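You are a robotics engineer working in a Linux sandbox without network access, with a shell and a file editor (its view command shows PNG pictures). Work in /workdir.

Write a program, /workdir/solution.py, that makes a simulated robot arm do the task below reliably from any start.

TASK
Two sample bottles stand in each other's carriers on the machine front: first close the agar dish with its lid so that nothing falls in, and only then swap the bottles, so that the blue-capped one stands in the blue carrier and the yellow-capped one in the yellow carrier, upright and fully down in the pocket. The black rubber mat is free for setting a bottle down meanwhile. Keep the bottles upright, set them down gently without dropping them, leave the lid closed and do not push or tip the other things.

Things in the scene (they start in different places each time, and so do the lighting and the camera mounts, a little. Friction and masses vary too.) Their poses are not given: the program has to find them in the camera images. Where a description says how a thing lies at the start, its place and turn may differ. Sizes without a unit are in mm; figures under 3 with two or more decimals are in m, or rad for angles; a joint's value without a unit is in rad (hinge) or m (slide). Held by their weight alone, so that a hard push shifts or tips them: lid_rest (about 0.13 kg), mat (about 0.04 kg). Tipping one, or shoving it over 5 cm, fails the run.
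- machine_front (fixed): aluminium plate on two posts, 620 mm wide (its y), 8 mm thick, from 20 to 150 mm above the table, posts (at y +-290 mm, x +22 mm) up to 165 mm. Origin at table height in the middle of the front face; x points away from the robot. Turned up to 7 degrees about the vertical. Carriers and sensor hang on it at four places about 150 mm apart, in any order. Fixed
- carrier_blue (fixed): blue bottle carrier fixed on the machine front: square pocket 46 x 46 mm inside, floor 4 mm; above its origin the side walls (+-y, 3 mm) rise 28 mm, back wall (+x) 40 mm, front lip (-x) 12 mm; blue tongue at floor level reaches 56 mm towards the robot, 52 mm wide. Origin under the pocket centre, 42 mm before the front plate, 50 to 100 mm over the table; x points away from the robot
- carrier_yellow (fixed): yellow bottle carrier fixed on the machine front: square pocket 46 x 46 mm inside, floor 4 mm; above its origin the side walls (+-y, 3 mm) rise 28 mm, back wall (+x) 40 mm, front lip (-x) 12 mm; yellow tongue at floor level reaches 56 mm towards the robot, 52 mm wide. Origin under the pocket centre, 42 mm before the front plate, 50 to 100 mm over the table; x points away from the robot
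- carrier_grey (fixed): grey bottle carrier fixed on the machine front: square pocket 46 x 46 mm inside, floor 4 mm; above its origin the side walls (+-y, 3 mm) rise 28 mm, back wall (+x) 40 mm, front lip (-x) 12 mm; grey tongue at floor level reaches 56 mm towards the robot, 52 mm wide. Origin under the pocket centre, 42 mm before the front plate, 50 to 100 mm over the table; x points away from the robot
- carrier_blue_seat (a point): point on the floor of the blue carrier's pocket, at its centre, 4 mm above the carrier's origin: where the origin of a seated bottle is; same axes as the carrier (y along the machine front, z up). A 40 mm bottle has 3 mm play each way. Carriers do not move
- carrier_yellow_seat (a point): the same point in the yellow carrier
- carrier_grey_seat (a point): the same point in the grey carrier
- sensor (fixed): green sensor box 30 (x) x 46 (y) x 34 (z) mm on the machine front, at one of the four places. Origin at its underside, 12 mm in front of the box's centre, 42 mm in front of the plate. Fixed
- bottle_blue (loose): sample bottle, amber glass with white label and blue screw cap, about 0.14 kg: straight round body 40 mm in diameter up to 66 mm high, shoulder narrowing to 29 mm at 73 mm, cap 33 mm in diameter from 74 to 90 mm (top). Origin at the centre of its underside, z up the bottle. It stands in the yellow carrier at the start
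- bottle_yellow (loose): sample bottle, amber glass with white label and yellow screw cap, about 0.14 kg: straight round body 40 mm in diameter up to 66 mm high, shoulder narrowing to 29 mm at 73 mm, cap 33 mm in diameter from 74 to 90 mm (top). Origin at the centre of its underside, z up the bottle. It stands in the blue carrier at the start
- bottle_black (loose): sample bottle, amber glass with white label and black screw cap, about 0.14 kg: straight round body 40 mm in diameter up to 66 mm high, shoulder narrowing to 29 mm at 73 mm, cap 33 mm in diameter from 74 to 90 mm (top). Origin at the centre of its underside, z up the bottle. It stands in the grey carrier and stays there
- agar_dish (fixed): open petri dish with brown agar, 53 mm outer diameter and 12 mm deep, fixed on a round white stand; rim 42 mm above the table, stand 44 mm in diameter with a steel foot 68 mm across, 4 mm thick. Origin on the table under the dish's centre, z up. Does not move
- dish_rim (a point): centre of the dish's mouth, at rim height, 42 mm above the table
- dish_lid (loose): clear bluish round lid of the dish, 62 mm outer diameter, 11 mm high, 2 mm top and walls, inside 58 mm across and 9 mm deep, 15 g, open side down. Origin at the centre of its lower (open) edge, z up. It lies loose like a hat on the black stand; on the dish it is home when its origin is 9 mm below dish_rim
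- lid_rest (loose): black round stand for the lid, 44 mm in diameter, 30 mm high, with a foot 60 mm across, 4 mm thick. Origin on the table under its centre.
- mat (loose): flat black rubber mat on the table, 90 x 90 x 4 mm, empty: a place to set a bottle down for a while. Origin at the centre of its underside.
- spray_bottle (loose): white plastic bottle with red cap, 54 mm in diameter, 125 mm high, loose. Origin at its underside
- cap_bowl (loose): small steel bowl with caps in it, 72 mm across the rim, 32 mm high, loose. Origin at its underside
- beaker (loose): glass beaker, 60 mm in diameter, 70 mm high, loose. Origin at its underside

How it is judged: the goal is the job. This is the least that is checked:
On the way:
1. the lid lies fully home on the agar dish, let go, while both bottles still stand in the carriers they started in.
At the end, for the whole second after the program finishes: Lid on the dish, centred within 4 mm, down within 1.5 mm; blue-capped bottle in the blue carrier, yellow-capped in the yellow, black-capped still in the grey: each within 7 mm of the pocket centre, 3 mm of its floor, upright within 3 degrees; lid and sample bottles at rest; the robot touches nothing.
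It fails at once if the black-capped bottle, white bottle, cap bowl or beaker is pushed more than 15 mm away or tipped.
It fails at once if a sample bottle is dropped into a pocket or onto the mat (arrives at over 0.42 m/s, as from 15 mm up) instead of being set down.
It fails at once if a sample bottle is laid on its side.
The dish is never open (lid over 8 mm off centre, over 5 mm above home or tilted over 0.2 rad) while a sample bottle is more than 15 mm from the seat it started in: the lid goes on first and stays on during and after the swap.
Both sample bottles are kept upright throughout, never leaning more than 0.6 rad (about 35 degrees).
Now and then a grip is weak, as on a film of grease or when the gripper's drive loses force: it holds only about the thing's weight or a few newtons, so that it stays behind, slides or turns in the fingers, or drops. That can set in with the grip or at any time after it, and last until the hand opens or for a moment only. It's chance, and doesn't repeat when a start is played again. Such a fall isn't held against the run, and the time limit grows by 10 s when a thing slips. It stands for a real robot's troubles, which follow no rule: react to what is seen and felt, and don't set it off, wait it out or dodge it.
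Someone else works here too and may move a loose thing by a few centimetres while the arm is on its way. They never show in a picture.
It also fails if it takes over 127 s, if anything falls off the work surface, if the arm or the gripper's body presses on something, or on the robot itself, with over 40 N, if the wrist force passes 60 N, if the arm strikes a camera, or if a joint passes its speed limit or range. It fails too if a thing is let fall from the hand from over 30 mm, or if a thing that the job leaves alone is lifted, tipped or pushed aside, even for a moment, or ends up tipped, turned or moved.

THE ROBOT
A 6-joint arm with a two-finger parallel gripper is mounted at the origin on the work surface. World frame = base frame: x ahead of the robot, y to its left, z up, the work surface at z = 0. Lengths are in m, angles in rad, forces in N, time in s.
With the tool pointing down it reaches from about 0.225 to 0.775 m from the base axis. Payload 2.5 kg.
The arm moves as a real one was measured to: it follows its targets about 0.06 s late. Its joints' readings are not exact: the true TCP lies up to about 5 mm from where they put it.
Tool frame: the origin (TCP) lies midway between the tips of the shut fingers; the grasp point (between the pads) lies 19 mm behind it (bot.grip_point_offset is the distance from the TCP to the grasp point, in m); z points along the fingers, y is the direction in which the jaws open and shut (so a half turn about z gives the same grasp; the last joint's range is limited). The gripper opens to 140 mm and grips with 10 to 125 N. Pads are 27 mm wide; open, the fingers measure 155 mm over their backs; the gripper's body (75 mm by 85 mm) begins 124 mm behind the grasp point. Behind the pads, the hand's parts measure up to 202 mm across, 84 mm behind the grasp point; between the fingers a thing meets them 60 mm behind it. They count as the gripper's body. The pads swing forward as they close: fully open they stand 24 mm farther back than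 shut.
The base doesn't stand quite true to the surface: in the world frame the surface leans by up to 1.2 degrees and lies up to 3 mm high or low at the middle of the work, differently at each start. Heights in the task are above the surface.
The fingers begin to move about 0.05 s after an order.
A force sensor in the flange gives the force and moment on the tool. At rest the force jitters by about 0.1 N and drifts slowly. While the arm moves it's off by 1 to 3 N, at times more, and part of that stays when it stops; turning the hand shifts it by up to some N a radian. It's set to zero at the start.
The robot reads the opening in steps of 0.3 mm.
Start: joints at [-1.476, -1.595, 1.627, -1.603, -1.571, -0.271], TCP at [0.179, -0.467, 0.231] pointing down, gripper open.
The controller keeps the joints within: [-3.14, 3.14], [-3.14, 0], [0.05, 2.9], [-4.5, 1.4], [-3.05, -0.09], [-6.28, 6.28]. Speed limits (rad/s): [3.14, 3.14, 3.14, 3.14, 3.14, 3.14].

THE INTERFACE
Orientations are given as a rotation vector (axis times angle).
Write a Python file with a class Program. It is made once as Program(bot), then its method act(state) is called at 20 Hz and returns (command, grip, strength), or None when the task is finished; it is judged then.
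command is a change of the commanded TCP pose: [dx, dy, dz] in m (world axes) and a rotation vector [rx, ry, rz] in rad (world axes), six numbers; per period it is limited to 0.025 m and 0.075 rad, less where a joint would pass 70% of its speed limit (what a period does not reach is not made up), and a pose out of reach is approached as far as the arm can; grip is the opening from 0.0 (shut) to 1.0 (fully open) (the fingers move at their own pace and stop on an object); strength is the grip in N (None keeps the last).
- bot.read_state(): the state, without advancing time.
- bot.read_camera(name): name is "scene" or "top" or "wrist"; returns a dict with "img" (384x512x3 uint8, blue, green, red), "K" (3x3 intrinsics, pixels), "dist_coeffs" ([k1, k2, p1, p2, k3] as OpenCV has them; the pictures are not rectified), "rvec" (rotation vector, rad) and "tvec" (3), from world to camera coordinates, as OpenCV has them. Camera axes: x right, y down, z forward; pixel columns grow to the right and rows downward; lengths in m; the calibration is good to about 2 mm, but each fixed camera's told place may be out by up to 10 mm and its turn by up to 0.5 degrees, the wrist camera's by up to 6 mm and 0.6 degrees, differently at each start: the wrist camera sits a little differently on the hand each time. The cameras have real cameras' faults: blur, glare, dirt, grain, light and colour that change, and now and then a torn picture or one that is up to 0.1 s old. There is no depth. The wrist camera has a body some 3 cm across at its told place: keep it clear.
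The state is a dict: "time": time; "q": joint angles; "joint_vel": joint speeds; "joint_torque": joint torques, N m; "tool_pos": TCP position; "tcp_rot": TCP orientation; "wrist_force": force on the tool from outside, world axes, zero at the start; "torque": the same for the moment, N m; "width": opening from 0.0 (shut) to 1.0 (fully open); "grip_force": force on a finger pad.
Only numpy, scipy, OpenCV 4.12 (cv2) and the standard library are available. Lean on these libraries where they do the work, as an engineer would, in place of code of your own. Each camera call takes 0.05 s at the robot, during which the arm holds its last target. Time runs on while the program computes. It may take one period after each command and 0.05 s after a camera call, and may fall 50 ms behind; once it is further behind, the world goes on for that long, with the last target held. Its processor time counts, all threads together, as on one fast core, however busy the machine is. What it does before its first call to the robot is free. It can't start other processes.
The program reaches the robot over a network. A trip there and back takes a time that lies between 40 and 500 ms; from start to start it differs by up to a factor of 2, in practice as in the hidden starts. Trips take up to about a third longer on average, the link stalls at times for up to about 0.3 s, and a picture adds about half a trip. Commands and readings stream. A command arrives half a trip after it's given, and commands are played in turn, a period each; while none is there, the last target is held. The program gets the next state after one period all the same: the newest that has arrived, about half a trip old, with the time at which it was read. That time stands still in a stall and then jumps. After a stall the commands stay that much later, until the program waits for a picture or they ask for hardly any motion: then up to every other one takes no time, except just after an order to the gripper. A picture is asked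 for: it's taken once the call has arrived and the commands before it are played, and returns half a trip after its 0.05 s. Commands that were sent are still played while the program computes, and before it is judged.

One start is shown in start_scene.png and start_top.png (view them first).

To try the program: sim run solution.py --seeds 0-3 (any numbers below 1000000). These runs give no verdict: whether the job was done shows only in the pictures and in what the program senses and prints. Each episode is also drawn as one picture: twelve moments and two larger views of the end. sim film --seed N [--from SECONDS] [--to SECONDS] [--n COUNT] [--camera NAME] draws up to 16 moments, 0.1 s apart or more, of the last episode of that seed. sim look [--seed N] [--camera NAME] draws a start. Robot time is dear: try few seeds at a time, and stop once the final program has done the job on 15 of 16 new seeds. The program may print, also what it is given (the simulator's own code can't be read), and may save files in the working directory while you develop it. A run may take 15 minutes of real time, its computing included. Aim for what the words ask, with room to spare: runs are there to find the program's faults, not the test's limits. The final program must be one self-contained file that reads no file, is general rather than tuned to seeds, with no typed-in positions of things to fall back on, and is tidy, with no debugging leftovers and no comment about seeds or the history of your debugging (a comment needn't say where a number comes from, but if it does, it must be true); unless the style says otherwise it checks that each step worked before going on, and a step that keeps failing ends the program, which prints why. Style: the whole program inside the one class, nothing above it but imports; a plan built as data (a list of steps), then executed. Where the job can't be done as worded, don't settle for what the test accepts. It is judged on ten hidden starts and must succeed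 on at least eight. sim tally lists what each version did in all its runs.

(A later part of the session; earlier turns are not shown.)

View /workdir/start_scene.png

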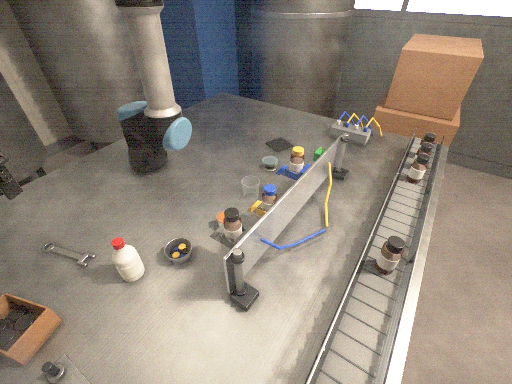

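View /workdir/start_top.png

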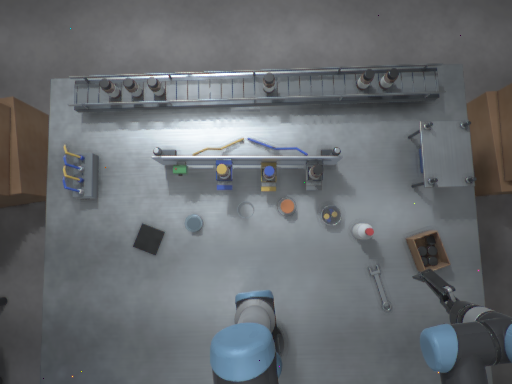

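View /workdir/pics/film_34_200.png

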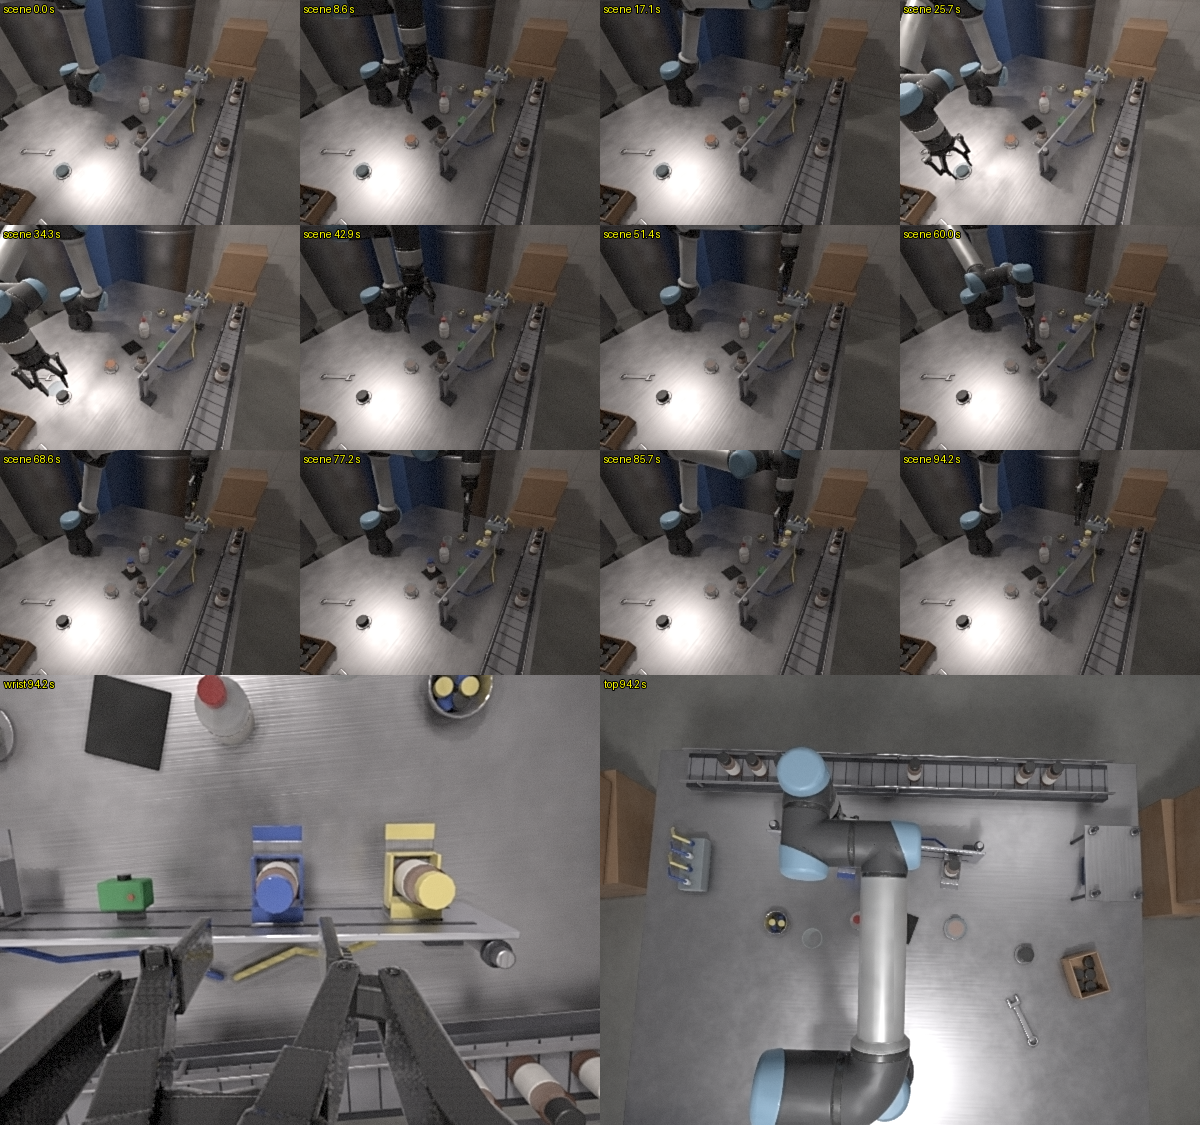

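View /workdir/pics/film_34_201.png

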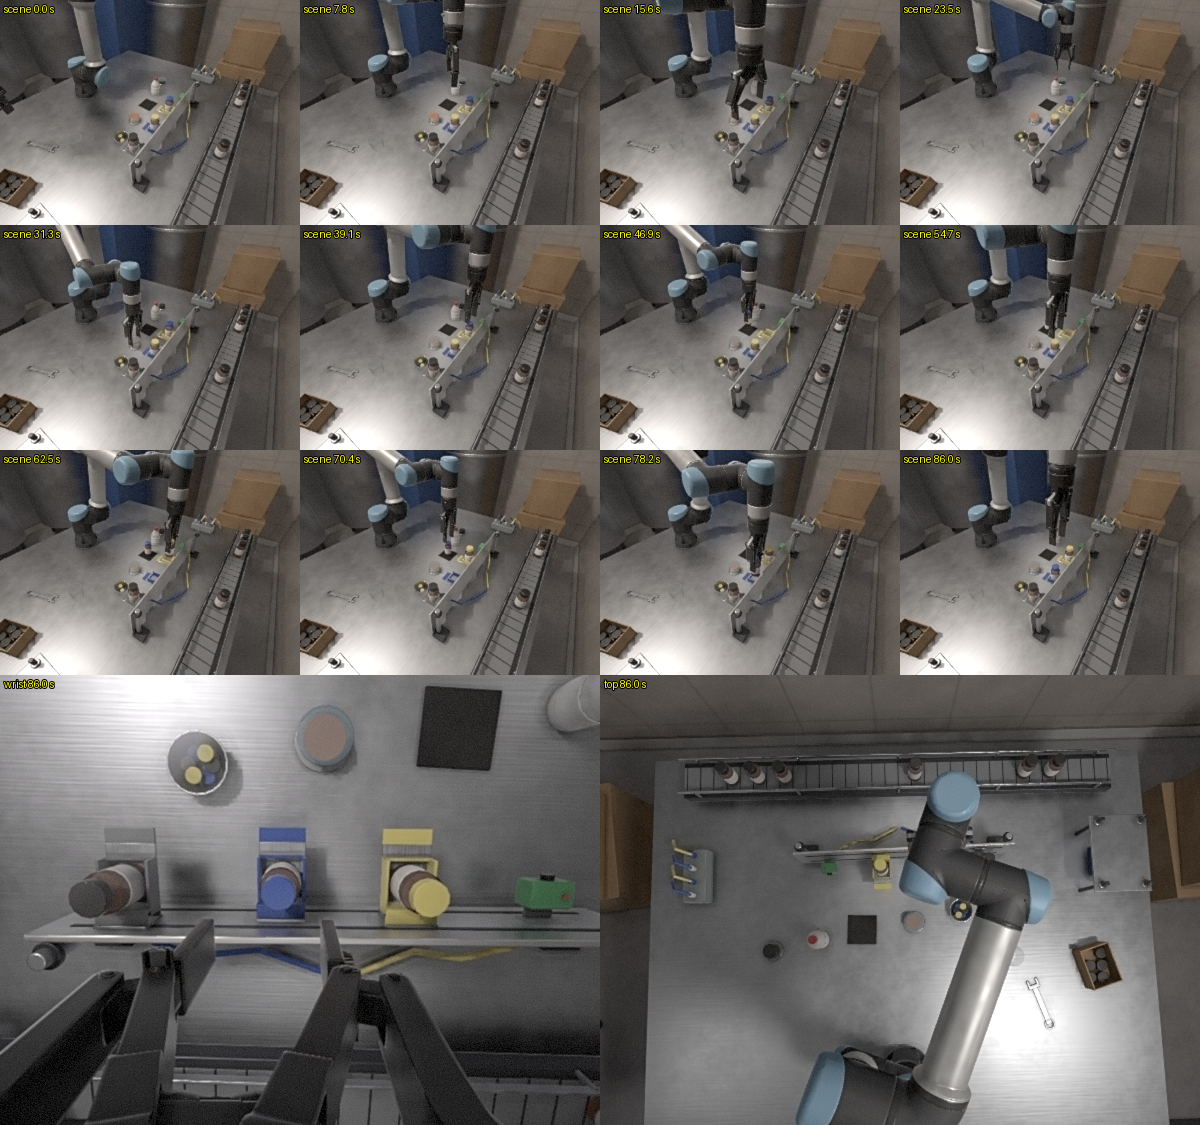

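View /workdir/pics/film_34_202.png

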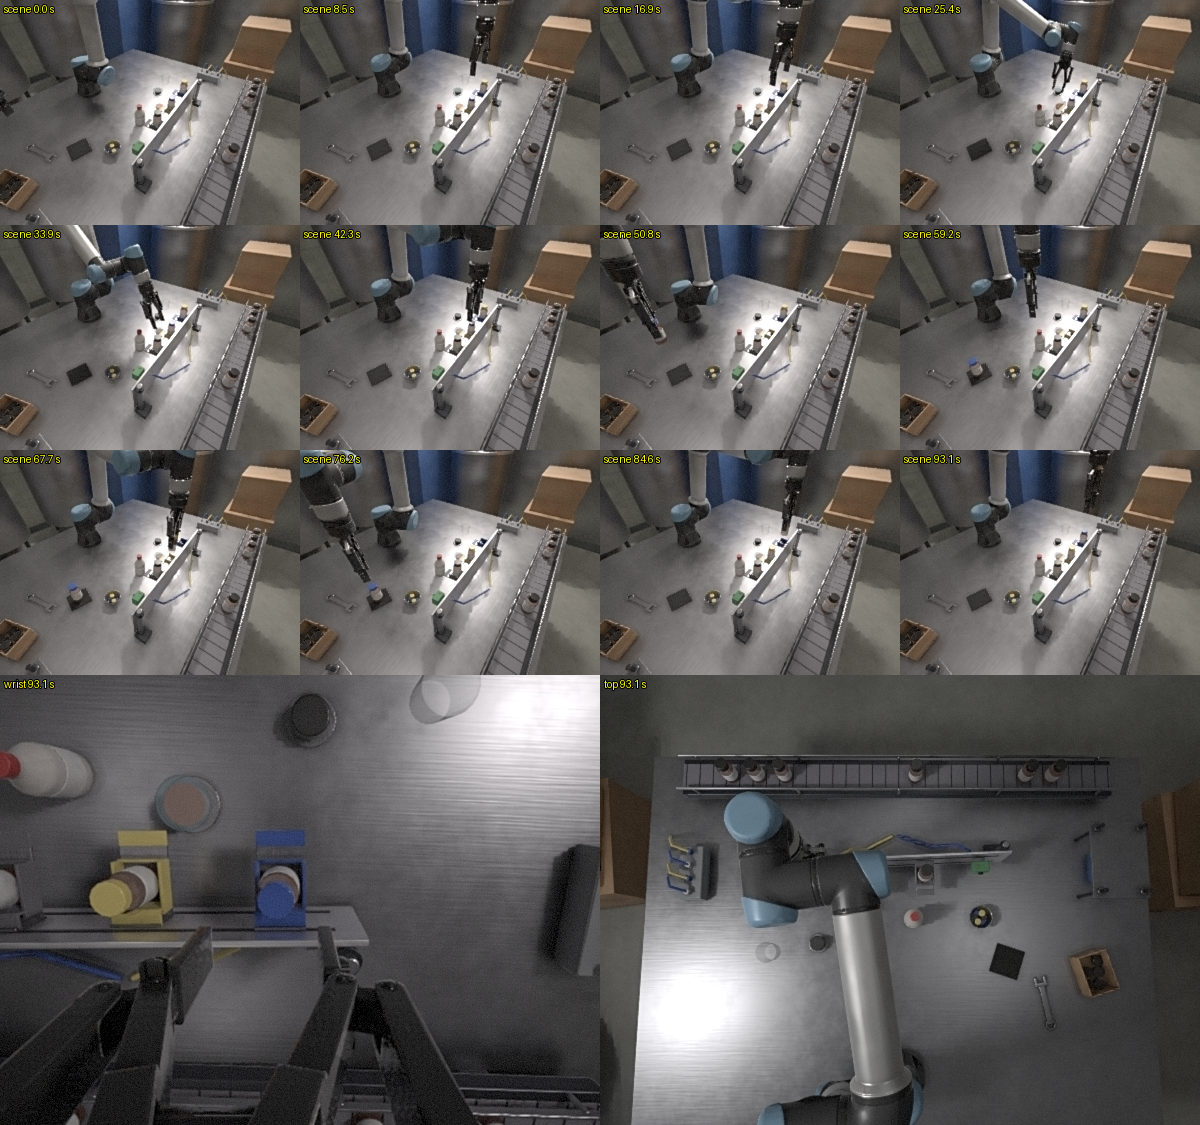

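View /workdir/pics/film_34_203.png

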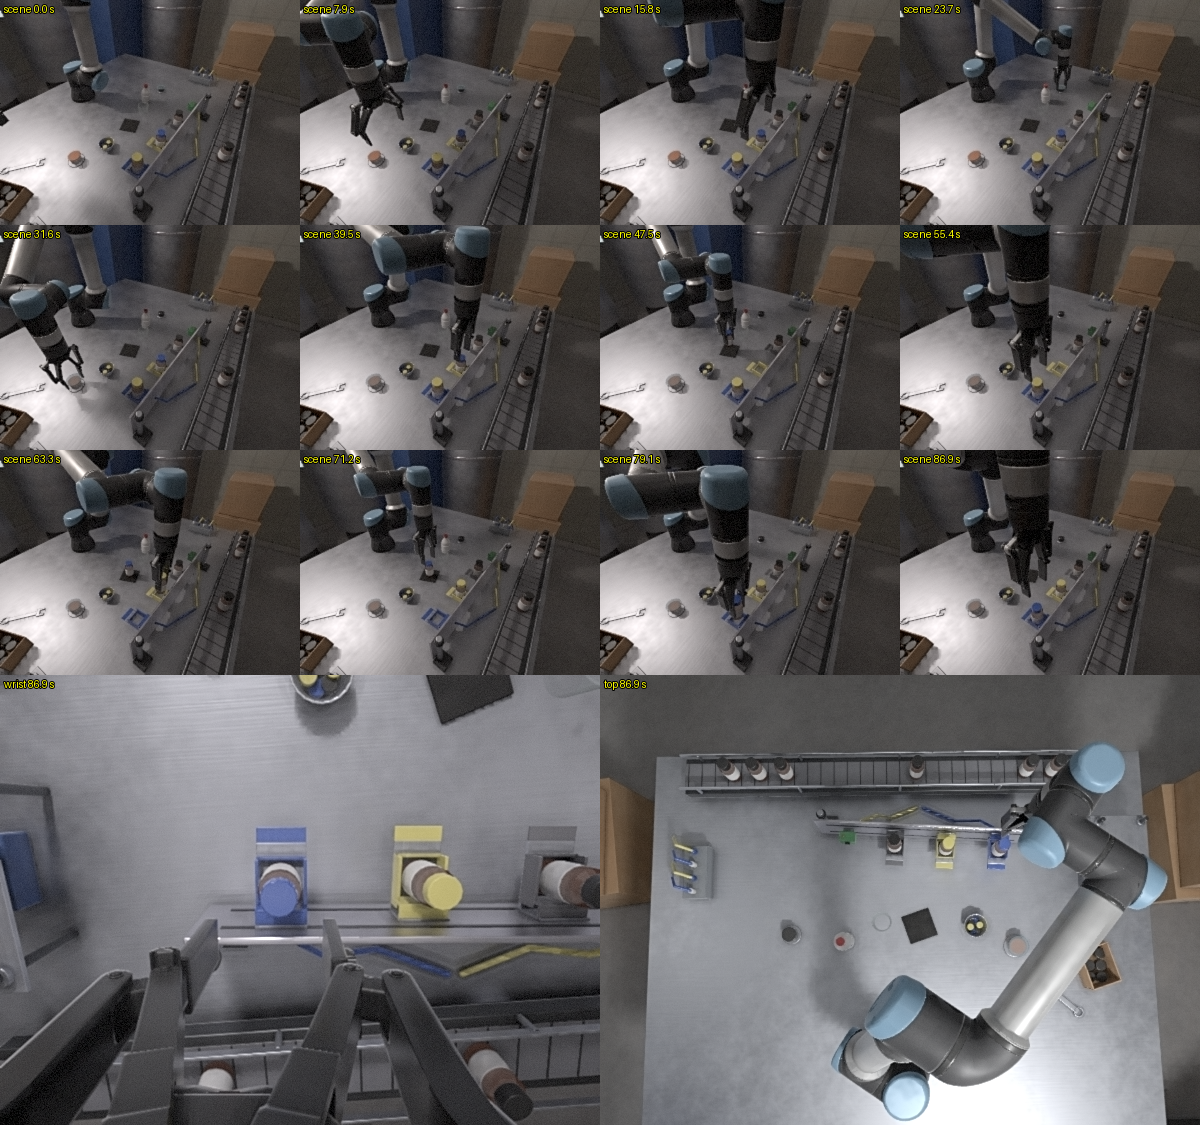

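```bash
cd /workdir && sim run solution.py --seeds 204-209
```

```text
seed 204: ran (90.42 s, 0.42 s of it while the program computed)
  peaks (forces smoothed over 0.04 s; joint_speed as a share of its limit): {'wrist_N': 23.44, 'joint_speed': 0.5}
  printed:
    Done: the dish is closed and the bottles are swapped.
seed 205: ran (79.33 s, 0.38 s of it while the program computed)
  peaks (forces smoothed over 0.04 s; joint_speed as a share of its limit): {'wrist_N': 32.99, 'joint_speed': 0.42}
  printed:
    Done: the dish is closed and the bottles are swapped.
seed 206: ran (101.42 s, 0.44 s of it while the program computed)
  peaks (forces smoothed over 0.04 s; joint_speed as a share of its limit): {'wrist_N': 27.33, 'joint_speed': 0.42}
  printed:
    Done: the dish is closed and the bottles are swapped.
seed 207: ran (86.32 s, 0.4 s of it while the program computed)
  peaks (forces smoothed over 0.04 s; joint_speed as a share of its limit): {'wrist_N': 26.15, 'joint_speed': 0.47}
  printed:
    Done: the dish is closed and the bottles are swapped.
seed 208: ran (98.1 s, 0.4 s of it while the program computed)
  peaks (forces smoothed over 0.04 s; joint_speed as a share of its limit): {'wrist_N': 24.51, 'joint_speed': 0.61}
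  printed:
    Failed to put the yellow bottle in its carrier (attempt 1): the bottle slid in the fingers and was put back.
    Done: the dish is closed and the bottles are swapped.
seed 209: ran (97.3 s, 0.4 s of it while the program computed)
  peaks (forces smoothed over 0.04 s; joint_speed as a share of its limit): {'wrist_N': 27.92, 'joint_speed': 0.55}
  printed:
    Done: the dish is closed and the bottles are swapped.
seed 204 drawn, picture: /workdir/pics/film_40_204.png
seed 205 drawn, picture: /workdir/pics/film_40_205.png
seed 206 drawn, picture: /workdir/pics/film_40_206.png
seed 207 drawn, picture: /workdir/pics/film_40_207.png
seed 208 drawn, picture: /workdir/pics/film_40_208.png
seed 209 drawn, picture: /workdir/pics/film_40_209.png
6 run
```

View /workdir/pics/film_40_204.png

View /workdir/pics/film_40_205.png

View /workdir/pics/film_40_206.png

View /workdir/pics/film_40_207.png

View /workdir/pics/film_40_208.png

View /workdir/pics/film_40_209.png

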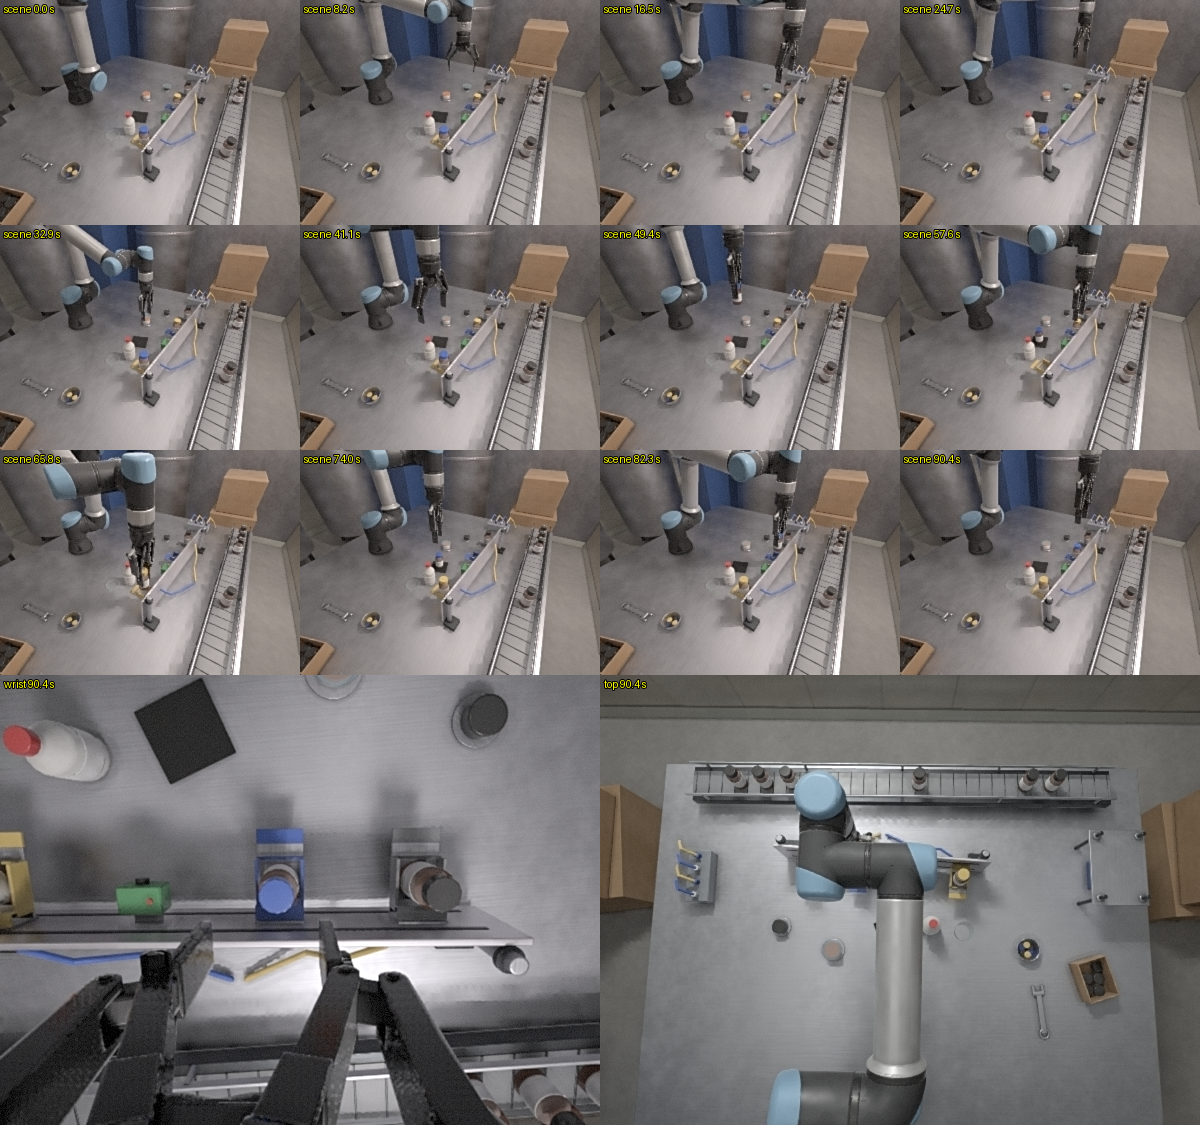

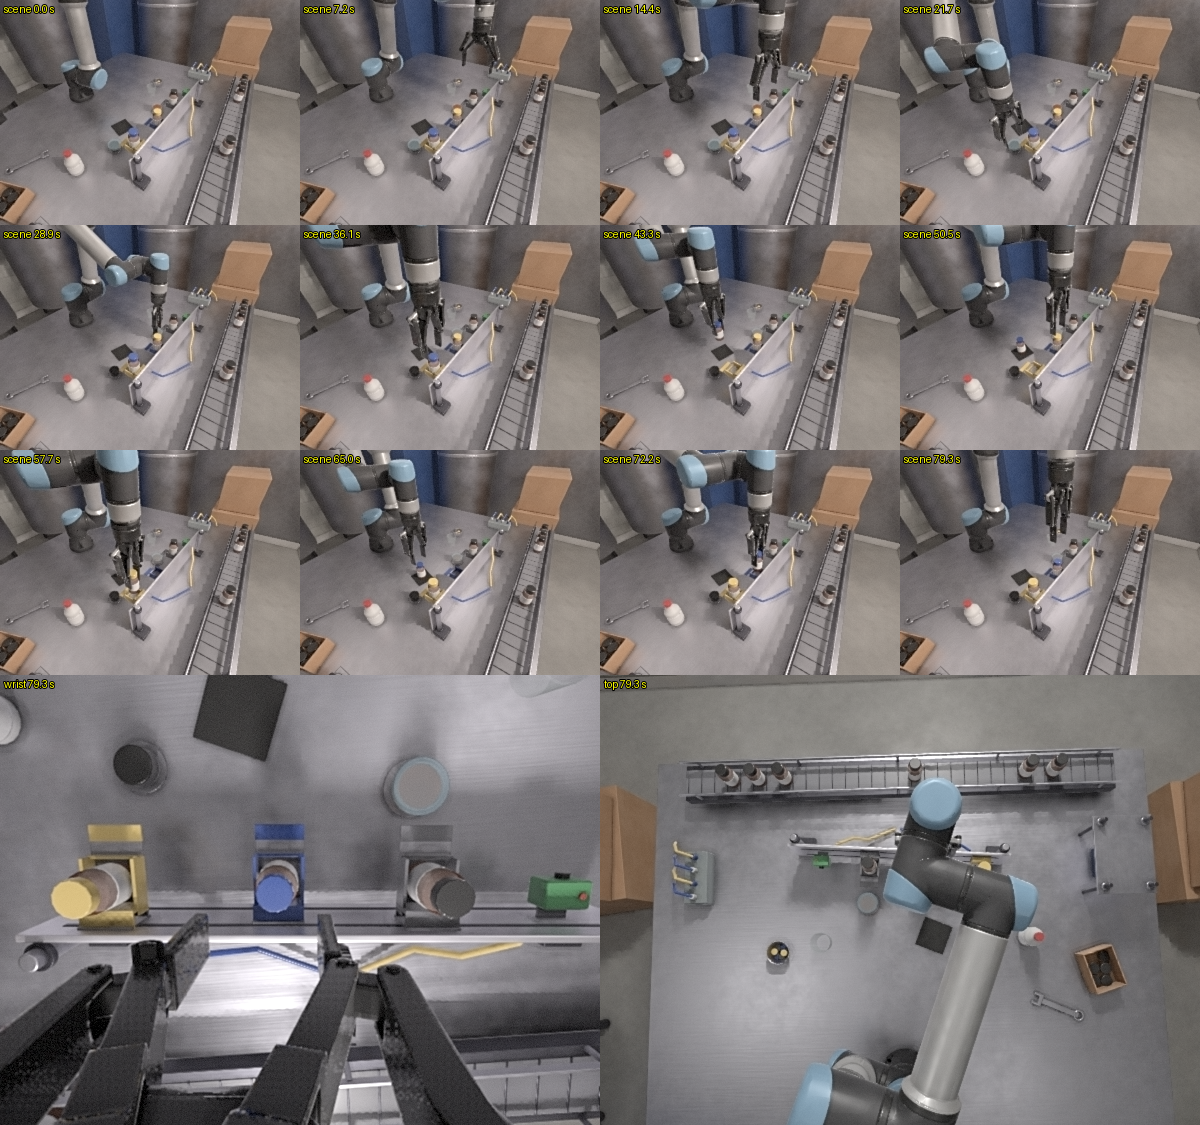

